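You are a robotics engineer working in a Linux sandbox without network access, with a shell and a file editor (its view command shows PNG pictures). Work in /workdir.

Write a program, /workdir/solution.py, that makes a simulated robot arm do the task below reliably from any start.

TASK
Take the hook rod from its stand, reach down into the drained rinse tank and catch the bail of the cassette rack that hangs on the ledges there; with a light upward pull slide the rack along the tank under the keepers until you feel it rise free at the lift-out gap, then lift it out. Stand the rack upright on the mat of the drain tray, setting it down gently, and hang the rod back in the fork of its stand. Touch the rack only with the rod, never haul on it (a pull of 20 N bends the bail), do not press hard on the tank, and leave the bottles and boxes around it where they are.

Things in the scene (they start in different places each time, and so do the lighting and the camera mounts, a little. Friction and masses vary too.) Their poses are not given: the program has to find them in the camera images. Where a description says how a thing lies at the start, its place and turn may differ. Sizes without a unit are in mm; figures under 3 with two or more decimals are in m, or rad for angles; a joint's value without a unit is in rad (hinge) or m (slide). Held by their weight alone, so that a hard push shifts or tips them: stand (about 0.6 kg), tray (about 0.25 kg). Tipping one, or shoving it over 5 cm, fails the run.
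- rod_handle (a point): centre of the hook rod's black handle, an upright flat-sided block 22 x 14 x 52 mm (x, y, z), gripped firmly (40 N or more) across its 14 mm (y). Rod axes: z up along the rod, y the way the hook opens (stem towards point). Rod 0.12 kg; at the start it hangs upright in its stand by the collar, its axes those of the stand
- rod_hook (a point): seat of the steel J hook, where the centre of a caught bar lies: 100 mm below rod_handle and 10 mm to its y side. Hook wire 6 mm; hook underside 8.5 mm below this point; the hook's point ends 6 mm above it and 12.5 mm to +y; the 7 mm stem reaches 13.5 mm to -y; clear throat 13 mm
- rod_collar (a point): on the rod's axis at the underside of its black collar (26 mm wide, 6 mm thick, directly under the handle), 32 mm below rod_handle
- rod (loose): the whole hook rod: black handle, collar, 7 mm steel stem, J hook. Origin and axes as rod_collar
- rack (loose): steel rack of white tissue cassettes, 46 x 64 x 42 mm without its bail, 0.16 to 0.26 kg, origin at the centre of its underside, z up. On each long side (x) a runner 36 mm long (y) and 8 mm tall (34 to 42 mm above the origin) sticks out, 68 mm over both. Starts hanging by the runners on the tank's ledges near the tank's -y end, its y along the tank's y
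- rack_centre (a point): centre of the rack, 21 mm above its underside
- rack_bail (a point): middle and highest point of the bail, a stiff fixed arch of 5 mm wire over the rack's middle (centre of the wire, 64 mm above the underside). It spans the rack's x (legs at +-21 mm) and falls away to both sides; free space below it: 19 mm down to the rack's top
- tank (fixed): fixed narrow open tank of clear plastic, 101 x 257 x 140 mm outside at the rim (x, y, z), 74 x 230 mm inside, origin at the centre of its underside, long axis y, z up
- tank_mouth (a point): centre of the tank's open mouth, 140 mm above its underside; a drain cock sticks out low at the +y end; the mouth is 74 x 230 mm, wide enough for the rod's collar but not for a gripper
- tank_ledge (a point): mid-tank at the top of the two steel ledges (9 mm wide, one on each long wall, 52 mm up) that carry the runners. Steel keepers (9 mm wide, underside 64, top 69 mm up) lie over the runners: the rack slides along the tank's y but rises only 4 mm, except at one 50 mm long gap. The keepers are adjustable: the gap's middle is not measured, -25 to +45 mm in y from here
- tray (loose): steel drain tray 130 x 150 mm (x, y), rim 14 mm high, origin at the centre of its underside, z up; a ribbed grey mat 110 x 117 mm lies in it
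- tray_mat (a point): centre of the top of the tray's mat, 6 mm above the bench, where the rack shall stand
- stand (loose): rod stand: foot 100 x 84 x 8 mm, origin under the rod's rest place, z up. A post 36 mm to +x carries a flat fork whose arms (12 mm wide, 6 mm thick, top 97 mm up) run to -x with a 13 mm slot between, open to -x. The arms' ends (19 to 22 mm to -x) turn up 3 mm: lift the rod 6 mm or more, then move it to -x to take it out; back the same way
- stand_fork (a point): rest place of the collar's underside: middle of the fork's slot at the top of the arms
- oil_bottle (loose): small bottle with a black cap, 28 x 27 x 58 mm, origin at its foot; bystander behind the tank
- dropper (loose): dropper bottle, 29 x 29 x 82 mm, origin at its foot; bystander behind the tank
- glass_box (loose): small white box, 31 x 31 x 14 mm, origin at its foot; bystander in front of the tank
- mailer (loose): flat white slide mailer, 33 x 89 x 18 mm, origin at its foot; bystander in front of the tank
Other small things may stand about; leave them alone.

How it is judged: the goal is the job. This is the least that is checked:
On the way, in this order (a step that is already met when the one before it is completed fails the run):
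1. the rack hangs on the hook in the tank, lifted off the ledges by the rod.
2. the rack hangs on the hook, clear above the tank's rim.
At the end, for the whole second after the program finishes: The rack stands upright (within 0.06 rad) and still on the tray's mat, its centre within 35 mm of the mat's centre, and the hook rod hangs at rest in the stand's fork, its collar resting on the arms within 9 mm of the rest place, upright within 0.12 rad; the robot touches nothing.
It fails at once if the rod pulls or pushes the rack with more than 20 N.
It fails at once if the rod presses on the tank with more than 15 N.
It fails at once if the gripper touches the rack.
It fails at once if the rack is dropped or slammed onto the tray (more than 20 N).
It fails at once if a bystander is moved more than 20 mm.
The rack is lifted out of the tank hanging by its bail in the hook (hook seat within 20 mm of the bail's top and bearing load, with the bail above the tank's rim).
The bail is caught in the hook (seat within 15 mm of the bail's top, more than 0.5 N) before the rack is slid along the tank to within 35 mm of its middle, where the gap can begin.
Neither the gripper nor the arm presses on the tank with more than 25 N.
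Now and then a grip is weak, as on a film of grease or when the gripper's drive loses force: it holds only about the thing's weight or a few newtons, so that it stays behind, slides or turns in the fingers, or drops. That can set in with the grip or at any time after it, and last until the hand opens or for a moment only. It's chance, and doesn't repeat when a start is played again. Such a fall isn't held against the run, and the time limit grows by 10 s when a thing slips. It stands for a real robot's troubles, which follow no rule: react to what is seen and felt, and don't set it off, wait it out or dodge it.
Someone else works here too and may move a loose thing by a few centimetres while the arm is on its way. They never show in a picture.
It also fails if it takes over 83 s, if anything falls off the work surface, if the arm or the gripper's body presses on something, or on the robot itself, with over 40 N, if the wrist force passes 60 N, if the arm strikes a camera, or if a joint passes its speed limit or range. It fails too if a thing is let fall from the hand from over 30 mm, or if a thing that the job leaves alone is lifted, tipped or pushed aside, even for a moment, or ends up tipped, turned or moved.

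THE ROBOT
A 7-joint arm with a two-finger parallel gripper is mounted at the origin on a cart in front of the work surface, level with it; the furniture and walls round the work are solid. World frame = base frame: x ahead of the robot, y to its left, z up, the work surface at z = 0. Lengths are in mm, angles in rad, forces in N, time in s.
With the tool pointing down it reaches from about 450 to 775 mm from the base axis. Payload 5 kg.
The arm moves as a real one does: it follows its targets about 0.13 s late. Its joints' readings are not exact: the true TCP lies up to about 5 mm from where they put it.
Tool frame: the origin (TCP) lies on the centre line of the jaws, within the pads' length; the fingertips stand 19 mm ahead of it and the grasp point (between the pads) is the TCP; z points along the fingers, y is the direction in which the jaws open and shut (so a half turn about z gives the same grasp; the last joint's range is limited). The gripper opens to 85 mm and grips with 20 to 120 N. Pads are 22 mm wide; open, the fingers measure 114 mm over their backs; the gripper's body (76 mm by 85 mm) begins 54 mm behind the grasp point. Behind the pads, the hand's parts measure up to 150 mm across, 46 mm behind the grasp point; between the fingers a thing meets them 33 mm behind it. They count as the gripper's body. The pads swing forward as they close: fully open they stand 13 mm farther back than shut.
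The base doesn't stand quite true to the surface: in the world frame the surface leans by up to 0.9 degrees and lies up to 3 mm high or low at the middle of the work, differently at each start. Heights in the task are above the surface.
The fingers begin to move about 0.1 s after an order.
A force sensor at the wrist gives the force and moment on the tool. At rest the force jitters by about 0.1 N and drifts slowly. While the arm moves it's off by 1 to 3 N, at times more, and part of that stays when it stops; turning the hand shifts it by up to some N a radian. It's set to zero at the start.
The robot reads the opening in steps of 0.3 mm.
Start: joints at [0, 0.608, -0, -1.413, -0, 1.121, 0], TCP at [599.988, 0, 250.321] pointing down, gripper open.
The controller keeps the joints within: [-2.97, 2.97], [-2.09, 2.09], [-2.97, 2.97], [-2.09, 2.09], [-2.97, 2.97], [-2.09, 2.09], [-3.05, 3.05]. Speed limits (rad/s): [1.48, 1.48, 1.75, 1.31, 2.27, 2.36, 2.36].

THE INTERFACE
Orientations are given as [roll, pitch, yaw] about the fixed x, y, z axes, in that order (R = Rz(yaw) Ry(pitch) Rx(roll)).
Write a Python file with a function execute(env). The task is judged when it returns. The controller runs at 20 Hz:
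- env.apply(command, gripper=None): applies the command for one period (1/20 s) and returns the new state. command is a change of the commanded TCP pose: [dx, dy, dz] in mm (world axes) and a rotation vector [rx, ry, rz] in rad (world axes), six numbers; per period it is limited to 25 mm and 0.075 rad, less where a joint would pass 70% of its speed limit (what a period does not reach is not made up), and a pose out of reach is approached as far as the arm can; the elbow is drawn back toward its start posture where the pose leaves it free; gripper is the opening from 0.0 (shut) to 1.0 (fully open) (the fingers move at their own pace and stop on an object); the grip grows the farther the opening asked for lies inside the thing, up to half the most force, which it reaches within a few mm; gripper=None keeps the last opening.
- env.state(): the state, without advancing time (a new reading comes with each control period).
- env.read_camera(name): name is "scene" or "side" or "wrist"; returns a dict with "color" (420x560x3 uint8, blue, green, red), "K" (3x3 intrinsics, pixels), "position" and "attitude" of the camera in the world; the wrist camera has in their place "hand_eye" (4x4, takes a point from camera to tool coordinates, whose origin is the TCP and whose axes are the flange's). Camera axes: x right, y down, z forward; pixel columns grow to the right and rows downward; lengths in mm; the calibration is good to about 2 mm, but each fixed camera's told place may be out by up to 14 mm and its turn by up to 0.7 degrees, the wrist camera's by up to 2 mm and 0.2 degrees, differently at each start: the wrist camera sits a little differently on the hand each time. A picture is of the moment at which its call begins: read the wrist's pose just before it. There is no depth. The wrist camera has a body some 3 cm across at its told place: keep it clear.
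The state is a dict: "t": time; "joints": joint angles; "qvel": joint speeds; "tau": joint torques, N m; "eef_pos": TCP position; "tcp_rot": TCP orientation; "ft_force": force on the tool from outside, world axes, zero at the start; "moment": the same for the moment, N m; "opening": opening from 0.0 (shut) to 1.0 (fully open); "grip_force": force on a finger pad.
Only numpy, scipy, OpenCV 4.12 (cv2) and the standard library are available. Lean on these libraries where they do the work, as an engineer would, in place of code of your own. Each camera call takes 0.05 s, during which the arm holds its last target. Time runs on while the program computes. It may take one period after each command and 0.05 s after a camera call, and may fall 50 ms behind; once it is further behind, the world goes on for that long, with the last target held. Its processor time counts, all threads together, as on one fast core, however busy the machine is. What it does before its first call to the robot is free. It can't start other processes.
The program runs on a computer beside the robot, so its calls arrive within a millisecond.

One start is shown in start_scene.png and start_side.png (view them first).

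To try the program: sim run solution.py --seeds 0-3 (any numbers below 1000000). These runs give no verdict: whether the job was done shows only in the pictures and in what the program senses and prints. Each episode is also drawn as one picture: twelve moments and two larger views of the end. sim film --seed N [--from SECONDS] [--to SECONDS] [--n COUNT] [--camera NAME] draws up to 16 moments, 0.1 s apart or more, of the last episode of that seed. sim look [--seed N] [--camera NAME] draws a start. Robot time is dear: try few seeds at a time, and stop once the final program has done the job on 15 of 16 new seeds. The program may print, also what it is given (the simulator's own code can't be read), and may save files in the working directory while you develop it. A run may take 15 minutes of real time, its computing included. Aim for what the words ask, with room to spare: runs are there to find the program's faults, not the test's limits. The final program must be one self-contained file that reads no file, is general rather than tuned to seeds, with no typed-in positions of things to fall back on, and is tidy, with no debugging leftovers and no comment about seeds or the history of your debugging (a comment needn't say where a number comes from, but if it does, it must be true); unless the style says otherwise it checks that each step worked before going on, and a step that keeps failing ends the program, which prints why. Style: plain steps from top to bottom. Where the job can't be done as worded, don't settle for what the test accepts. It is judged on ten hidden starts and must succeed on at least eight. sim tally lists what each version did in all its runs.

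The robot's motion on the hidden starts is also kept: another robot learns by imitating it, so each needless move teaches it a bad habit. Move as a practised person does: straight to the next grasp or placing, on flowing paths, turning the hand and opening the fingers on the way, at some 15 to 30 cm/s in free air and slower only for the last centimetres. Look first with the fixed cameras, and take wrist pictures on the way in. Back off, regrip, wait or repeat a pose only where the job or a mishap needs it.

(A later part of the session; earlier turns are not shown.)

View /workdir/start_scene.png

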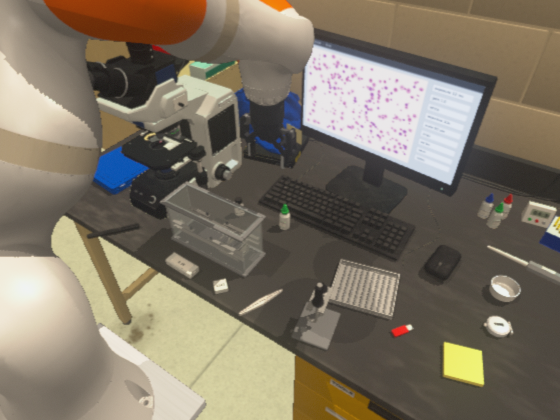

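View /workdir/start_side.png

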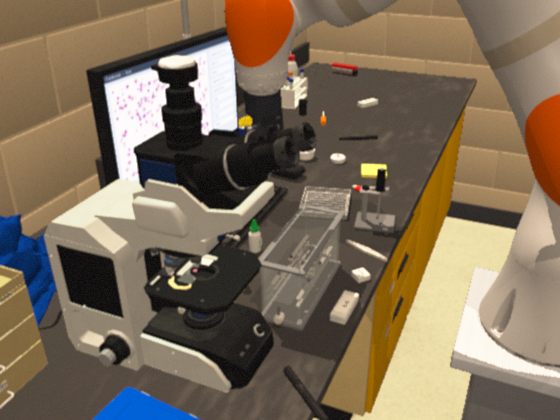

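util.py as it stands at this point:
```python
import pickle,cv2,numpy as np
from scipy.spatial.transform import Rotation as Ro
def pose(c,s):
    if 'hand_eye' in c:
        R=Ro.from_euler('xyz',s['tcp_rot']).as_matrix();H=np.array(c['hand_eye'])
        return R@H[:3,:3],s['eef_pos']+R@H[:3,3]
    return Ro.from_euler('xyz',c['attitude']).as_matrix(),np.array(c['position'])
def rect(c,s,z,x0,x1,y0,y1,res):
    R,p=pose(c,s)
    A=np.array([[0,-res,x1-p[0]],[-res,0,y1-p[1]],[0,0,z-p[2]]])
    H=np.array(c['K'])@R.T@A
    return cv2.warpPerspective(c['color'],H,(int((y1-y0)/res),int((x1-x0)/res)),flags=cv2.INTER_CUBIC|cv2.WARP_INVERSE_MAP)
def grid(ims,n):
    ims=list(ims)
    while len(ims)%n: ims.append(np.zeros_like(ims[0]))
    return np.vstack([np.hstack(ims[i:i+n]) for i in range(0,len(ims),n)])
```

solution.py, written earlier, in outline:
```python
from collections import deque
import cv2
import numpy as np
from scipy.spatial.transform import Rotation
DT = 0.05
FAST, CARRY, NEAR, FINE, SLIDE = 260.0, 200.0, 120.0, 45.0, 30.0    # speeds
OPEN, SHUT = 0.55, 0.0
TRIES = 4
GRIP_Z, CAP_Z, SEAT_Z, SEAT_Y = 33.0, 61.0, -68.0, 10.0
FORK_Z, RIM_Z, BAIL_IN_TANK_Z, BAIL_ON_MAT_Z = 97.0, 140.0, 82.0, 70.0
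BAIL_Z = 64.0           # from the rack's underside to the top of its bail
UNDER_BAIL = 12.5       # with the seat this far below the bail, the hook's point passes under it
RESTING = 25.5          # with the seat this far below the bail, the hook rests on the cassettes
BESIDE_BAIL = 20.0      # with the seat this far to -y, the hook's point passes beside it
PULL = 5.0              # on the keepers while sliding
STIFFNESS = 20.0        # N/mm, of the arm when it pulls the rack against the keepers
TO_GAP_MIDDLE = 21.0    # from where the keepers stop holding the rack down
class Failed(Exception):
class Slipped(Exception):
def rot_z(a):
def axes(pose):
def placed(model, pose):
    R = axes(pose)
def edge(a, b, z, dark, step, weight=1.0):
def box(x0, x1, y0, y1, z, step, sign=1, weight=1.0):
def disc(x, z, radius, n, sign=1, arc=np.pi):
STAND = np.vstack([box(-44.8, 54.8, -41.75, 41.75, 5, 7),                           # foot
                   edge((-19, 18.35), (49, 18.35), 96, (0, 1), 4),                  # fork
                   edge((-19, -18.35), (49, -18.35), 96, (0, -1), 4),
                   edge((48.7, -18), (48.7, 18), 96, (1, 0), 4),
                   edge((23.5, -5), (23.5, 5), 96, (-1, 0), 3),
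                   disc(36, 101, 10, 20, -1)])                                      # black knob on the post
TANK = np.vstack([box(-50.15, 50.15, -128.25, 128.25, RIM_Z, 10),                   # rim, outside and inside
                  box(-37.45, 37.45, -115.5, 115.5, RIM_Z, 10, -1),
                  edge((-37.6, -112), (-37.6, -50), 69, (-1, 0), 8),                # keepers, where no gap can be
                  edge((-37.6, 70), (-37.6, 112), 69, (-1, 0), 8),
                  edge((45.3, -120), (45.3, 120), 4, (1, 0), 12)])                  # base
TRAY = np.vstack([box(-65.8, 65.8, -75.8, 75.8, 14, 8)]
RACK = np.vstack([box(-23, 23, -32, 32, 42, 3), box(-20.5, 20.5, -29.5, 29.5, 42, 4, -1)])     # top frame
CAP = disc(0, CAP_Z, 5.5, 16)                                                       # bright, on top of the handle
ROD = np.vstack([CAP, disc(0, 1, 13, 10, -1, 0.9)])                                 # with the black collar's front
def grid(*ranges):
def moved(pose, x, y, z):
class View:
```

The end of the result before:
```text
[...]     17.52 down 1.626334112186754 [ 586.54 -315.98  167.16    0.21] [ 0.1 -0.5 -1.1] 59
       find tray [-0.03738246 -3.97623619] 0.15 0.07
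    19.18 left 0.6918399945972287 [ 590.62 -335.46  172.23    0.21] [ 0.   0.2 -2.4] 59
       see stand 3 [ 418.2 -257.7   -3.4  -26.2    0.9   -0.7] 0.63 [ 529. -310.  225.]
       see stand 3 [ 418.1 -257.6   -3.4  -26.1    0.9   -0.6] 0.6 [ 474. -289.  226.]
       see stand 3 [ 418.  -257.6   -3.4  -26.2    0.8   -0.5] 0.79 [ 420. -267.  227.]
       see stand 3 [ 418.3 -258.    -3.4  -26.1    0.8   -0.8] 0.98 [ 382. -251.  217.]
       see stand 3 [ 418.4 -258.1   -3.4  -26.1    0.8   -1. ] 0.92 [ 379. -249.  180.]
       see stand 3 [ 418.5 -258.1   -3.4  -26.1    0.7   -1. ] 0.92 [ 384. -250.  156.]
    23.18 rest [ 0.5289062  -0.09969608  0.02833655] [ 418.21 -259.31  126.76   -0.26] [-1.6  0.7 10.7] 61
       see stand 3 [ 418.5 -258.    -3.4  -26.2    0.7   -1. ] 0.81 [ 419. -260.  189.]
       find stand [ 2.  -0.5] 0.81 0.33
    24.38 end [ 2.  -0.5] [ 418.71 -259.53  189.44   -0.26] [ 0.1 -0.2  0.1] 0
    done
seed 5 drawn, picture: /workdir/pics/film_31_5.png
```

```bash
cd /workdir; cat > t6.py <<'E'
import pickle,numpy as np,cv2,io,contextlib
import solution as S
from solution import *
from util import grid as G
np.set_printoptions(precision=2,suppress=True,linewidth=220)
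def load(s):
    log,p=pickle.load(open(f'd/r{s}.pkl','rb'));return log,[View(*q) for q in p],p
def tankviews(s):
    log,V,p=load(s)
    with contextlib.redirect_stdout(io.StringIO()):
        T=Thing('tank',TANK,V[0],30);out=[]
        for v,q in zip(V[1:],p[1:]):
            if v.time<.4 or 4.5<v.time<8:
                T.follow(v)
                if v in T.views and v.time>1: out.append((v,q[0]['color']))
    return T,out
def rect(T,v,c,y,z,hx=35,hy=45,res=.25):
    R=axes(T.pose);A=np.column_stack([R@[0,-res,0],R@[-res,0,0],T.at(hx,y+hy,z)[:3]-v.p])
    return cv2.warpPerspective(c,v.K@v.R.T@A,(int(2*hy/res),int(2*hx/res)),flags=cv2.INTER_CUBIC|cv2.WARP_INVERSE_MAP)
if __name__=='__main__':
  ims=[];al=[]
  for s in range(7):
    T,o=tankviews(s);(x,y),_=T.find(RACK,18,grid((-3,3,1),(-84,-34,.5)),T.views)
    kn=np.vstack([disc(-32.5,72,3.3,12,-1)+[0,d,0,0,0,0] for d in (-34,34)]);print(s,'gap',T.find(kn,0,grid((-1,1,1),(-27,47,.5)),T.views))
    r=[rect(T,v,c,y,60) for v,c in o[-3:]];al+=r;ims+=r[-2:]
  m=np.mean([np.log(a+15.) for a in al],0);ims.append(cv2.normalize(m,None,0,255,cv2.NORM_MINMAX).astype(np.uint8))
  for k in range(-40,41,10): cv2.line(ims[-1],(180-4*k,0),(180-4*k,12),(0,255,0));cv2.line(ims[-1],(0,140-4*k),(12,140-4*k),(0,255,0))
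  cv2.imwrite('t.png',G(ims,5))
E
python3 t6.py
```

View /workdir/t.png

```text
   find tank [ -1.  -52.5] 0.39 0.24
   find tank [ 0.  38.5] 0.52 0.22
0 gap (array([ 0. , 38.5]), np.float32(0.51967293))
   find tank [ -1. -54.] 0.31 0.16
   find tank [ 0.  11.5] 0.47 0.15
1 gap (array([ 0. , 11.5]), np.float32(0.46606037))
   find tank [ -1.  -63.5] 0.46 0.26
   find tank [ 1. 16.] 0.5 0.17
2 gap (array([ 1., 16.]), np.float32(0.4991593))
   find tank [  0. -61.] 0.24 0.17
   find tank [-1.   4.5] 0.34 0.03
3 gap (array([-1. ,  4.5]), np.float32(0.3443277))
   find tank [  0. -57.] 0.38 0.2
   find tank [0.  0.5] 0.54 0.4
4 gap (array([0. , 0.5]), np.float32(0.54002786))
   find tank [ -1. -52.] 0.27 0.2
   find tank [0.  1.5] 0.4 0.32
5 gap (array([0. , 1.5]), np.float32(0.40317723))
   find tank [  0. -61.] 0.44 0.24
   find tank [ 0. 19.] 0.55 0.13
6 gap (array([ 0., 19.]), np.float32(0.55083066))
```

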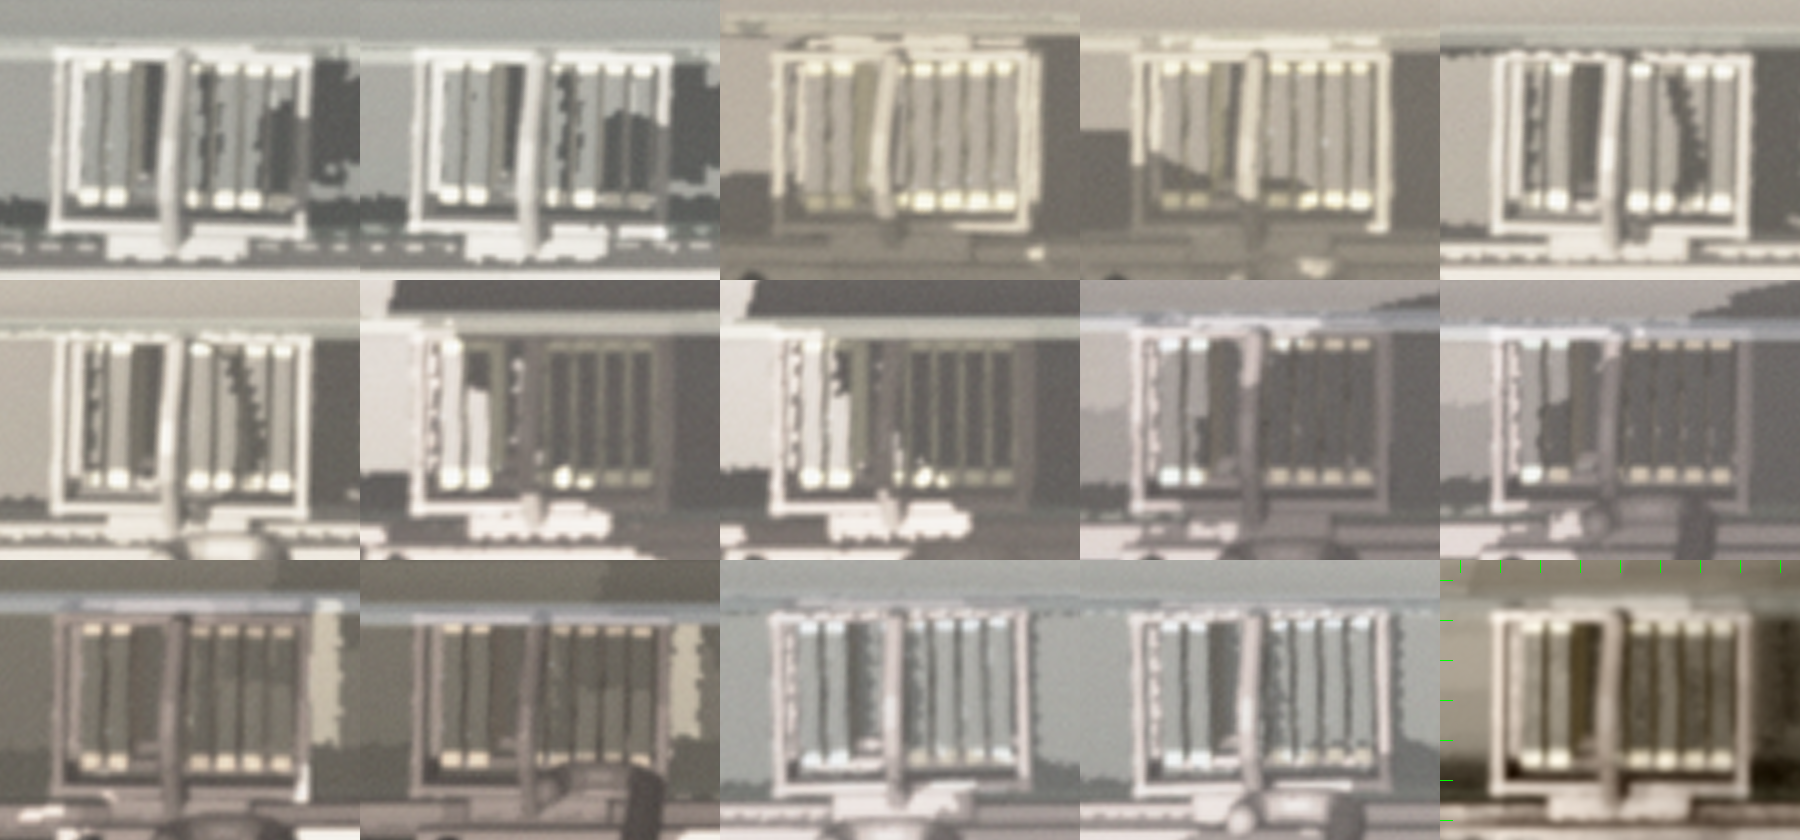

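```bash
cd /workdir; cat > t7.py <<'E'
from t6 import *
S.TANK=TANK2=np.vstack([TANK,edge((-25,127.6),(40,127.6),4,(0,1),6)])
import t6;t6.TANK=TANK2
D=[tankviews(s) for s in range(7)]
def con(v,P,N,k):
    px=v.project(P);n=v.project(P+N)-px;n/=np.linalg.norm(n,axis=-1,keepdims=True)
    d=v.sample(v.log,px-.8*n)-v.sample(v.log,px+.8*n);return np.mean(d/(abs(d)+k),1)
ends=lambda y,s,st=3:np.vstack([edge((-20,q*y),(18,q*y),42,(0,q*s),st) for q in(1,-1)])
side=edge((-20.5,-29),(-20.5,29),42,(1,0),4)
bail=np.vstack([edge((-12,q*2.5),(12,q*2.5),62,(0,q),3) for q in (1,-1)])
def tabs(x,z,ys): return np.vstack([box(x-2,x+2,y-2.5,y+2.5,z,5) for y in ys])
ys=(22.5,15,-7.5,-15,-22.5)
M={'old':RACK,'in':ends(29.5,-1),'io':np.vstack([ends(29.5,-1),ends(32,1)]),'iob':np.vstack([ends(29.5,-1),ends(32,1),bail]),
 'iobs':np.vstack([ends(29.5,-1,2),ends(32,1),bail,side])}
for z,x in ((30,-18.5),(34,-17.5),(38,-16.5)):
  for sc in (.93,1): M[f'tab{z}_{sc}']=np.vstack([M['iobs'],tabs(x,z,np.array(ys)*sc)])
off=grid((-3,3,1),(-84,-34,.5))
for nm,m in M.items():
  for k in (.12,.04):
    o=[]
    for T,vs in D:
        R=axes(T.pose);P=m[:,:3]@R.T+(T.at(0,0,18)[:3]+off@R[:,:2].T)[:,None]
        VV=[con(v,P,m[:,3:5]@R[:,:2].T,k) for v,c in vs[-3:]];v=np.mean(VV,0);y=off[v.argmax(),1];far=abs(off[:,1]-y)>3
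        o.append(f'{y:6.1f} {v.max():.2f}/{v[far].max():.2f}|{min(q[~far].max()-q[far].max() for q in VV):5.2f}')
    print(nm.ljust(11),k,*o)
# tray
for hx,z,zr in ((65.8,14,8),(65.4,14,7),(65.3,13.5,6),(65.2,14,6),(65,14,6)):
  TR=np.vstack([box(-hx,hx,-hx-10,hx+10,z,8)]+[edge((-50, y + 2.8 * s), (50, y + 2.8 * s), zr, (0, -s), 25, 0.3) for y in range(-56, 57, 14) for s in (-1, 1)]);o=[]
  for s,tr in ((1,2),(2,1.5),(3,-1.5),(5,-2.8),(6,4)):
    log,V,p=load(s)
    with contextlib.redirect_stdout(io.StringIO()):
        T=Thing('tray',TR,V[0],70)
        for v in V[1:]:
            if 13<v.time<19 and v.tcp[2]>280: T.follow(v)
    o.append(T.pose[2]-tr)
  print(hx,z,zr,np.array(o))
E
python3 t7.py
```

```text
old         0.12  -61.0 0.39/0.24| 0.10  -56.0 0.31/0.16|-0.01  -63.5 0.46/0.26| 0.15  -61.0 0.24/0.17|-0.02  -57.0 0.38/0.20| 0.15  -52.0 0.27/0.21| 0.03  -61.0 0.45/0.24| 0.17
old         0.04  -61.0 0.53/0.35| 0.11  -56.5 0.42/0.24|-0.04  -63.5 0.60/0.34| 0.21  -61.0 0.33/0.21|-0.09  -57.0 0.53/0.29| 0.20  -52.0 0.36/0.29|-0.02  -61.0 0.59/0.34| 0.22
in          0.12  -61.0 0.53/0.34| 0.10  -56.5 0.51/0.30|-0.13  -80.5 0.58/0.55|-0.02  -71.0 0.31/0.31|-0.03  -57.0 0.56/0.33| 0.22  -52.0 0.60/0.29| 0.26  -61.0 0.62/0.40| 0.01
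in          0.04  -61.0 0.74/0.50| 0.07  -56.5 0.70/0.46|-0.20  -81.0 0.78/0.76|-0.02  -60.5 0.49/0.41|-0.07  -57.0 0.77/0.45| 0.27  -52.0 0.81/0.45| 0.30  -61.0 0.81/0.56|-0.01
io          0.12  -61.0 0.53/0.28| 0.18  -56.0 0.47/0.23|-0.09  -63.5 0.59/0.23| 0.19  -61.0 0.26/0.21|-0.22  -57.0 0.52/0.20| 0.22  -52.0 0.40/0.28| 0.11  -61.0 0.62/0.24| 0.28
io          0.04  -61.0 0.73/0.40| 0.23  -56.0 0.64/0.34|-0.17  -63.0 0.79/0.35| 0.28  -60.5 0.42/0.32|-0.33  -57.0 0.74/0.31| 0.26  -52.0 0.54/0.41| 0.09  -61.0 0.82/0.35| 0.37
iob         0.12  -61.0 0.55/0.28| 0.18  -56.0 0.49/0.13| 0.05  -63.5 0.57/0.21| 0.18  -61.0 0.24/0.19|-0.23  -57.0 0.46/0.16| 0.16  -52.0 0.40/0.25| 0.12  -61.0 0.60/0.23| 0.20
iob         0.04  -61.0 0.75/0.41| 0.23  -56.0 0.67/0.20| 0.05  -63.0 0.75/0.31| 0.23  -60.5 0.38/0.26|-0.33  -57.0 0.66/0.25| 0.20  -52.0 0.55/0.39| 0.12  -61.0 0.79/0.34| 0.23
iobs        0.12  -61.0 0.56/0.31| 0.17  -56.0 0.48/0.18| 0.04  -63.0 0.55/0.22| 0.17  -60.5 0.30/0.22|-0.16  -57.0 0.49/0.20| 0.19  -52.0 0.45/0.26| 0.15  -61.0 0.60/0.26| 0.16
iobs        0.04  -61.0 0.75/0.43| 0.19  -56.0 0.66/0.27| 0.03  -63.0 0.73/0.31| 0.23  -60.5 0.45/0.31|-0.23  -57.0 0.68/0.29| 0.24  -52.0 0.61/0.38| 0.17  -61.0 0.78/0.36| 0.21
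tab30_0.93  0.12  -61.0 0.48/0.29| 0.13  -56.0 0.42/0.17| 0.04  -63.0 0.47/0.26| 0.12  -60.5 0.28/0.23|-0.13  -57.0 0.42/0.19| 0.16  -52.0 0.38/0.28| 0.07  -61.0 0.52/0.24| 0.13
tab30_0.93  0.04  -61.0 0.64/0.41| 0.14  -56.0 0.57/0.23| 0.04  -63.0 0.62/0.35| 0.15  -60.5 0.41/0.31|-0.20  -57.0 0.58/0.27| 0.21  -52.0 0.50/0.40| 0.07  -61.0 0.67/0.35| 0.16
tab30_1     0.12  -61.0 0.50/0.28| 0.13  -56.0 0.43/0.16| 0.04  -63.0 0.48/0.23| 0.14  -60.5 0.29/0.21|-0.10  -57.0 0.44/0.21| 0.16  -52.0 0.40/0.29| 0.10  -61.0 0.53/0.26| 0.16
tab30_1     0.04  -61.0 0.67/0.41| 0.15  -56.0 0.58/0.24| 0.05  -63.0 0.64/0.32| 0.18  -60.5 0.42/0.29|-0.16  -57.0 0.61/0.29| 0.19  -52.0 0.54/0.42| 0.09  -61.0 0.70/0.37| 0.20
tab34_0.93  0.12  -61.0 0.49/0.28| 0.14  -56.0 0.44/0.15| 0.03  -63.0 0.48/0.26| 0.11  -60.5 0.29/0.22|-0.08  -57.0 0.42/0.18| 0.16  -52.0 0.38/0.27| 0.10  -61.0 0.53/0.24| 0.16
tab34_0.93  0.04  -61.0 0.65/0.40| 0.16  -56.0 0.60/0.22| 0.04  -63.0 0.64/0.35| 0.15  -60.5 0.42/0.31|-0.13  -57.0 0.58/0.27| 0.18  -52.0 0.51/0.39| 0.08  -61.0 0.69/0.34| 0.21
tab34_1     0.12  -61.0 0.51/0.27| 0.13  -56.0 0.45/0.17| 0.06  -63.0 0.49/0.25| 0.13  -60.5 0.30/0.21|-0.06  -57.0 0.44/0.20| 0.16  -52.0 0.41/0.26| 0.13  -61.0 0.55/0.25| 0.18
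tab34_1     0.04  -61.0 0.68/0.40| 0.14  -56.0 0.61/0.26| 0.08  -63.0 0.65/0.33| 0.17  -60.5 0.44/0.29|-0.12  -57.0 0.61/0.28| 0.19  -52.0 0.55/0.40| 0.12  -61.0 0.71/0.34| 0.23
tab38_0.93  0.12  -61.0 0.50/0.27| 0.14  -56.0 0.46/0.17| 0.12  -63.0 0.49/0.25| 0.12  -60.5 0.30/0.23|-0.04  -56.5 0.43/0.18| 0.15  -52.0 0.40/0.27| 0.11  -61.0 0.54/0.24| 0.18
tab38_0.93  0.04  -61.0 0.66/0.40| 0.17  -56.0 0.63/0.25| 0.14  -63.0 0.66/0.33| 0.18  -60.5 0.44/0.32|-0.07  -56.5 0.60/0.28| 0.17  -52.0 0.53/0.38| 0.12  -61.0 0.71/0.33| 0.25
tab38_1     0.12  -61.0 0.51/0.27| 0.15  -56.0 0.46/0.17| 0.08  -63.0 0.50/0.25| 0.14  -60.5 0.30/0.22|-0.05  -57.0 0.45/0.20| 0.17  -52.0 0.42/0.24| 0.16  -61.0 0.56/0.26| 0.17
tab38_1     0.04  -61.0 0.68/0.39| 0.16  -56.0 0.63/0.25| 0.09  -63.0 0.67/0.33| 0.18  -60.5 0.44/0.31|-0.09  -57.0 0.63/0.29| 0.20  -52.0 0.56/0.35| 0.18  -61.0 0.73/0.34| 0.21
65.8 14 8 [-0.48 -5.65 -3.55 -2.81 -1.3 ]
65.4 14 7 [ 1.27 -3.38 -2.22 -0.75  0.64]
65.3 13.5 6 [ 2.15 -2.4  -1.33  0.24  1.64]
65.2 14 6 [ 2.1  -2.44 -1.46  0.22  1.64]
65 14 6 [ 0.78 -1.53 -0.67  1.18  2.61]
```

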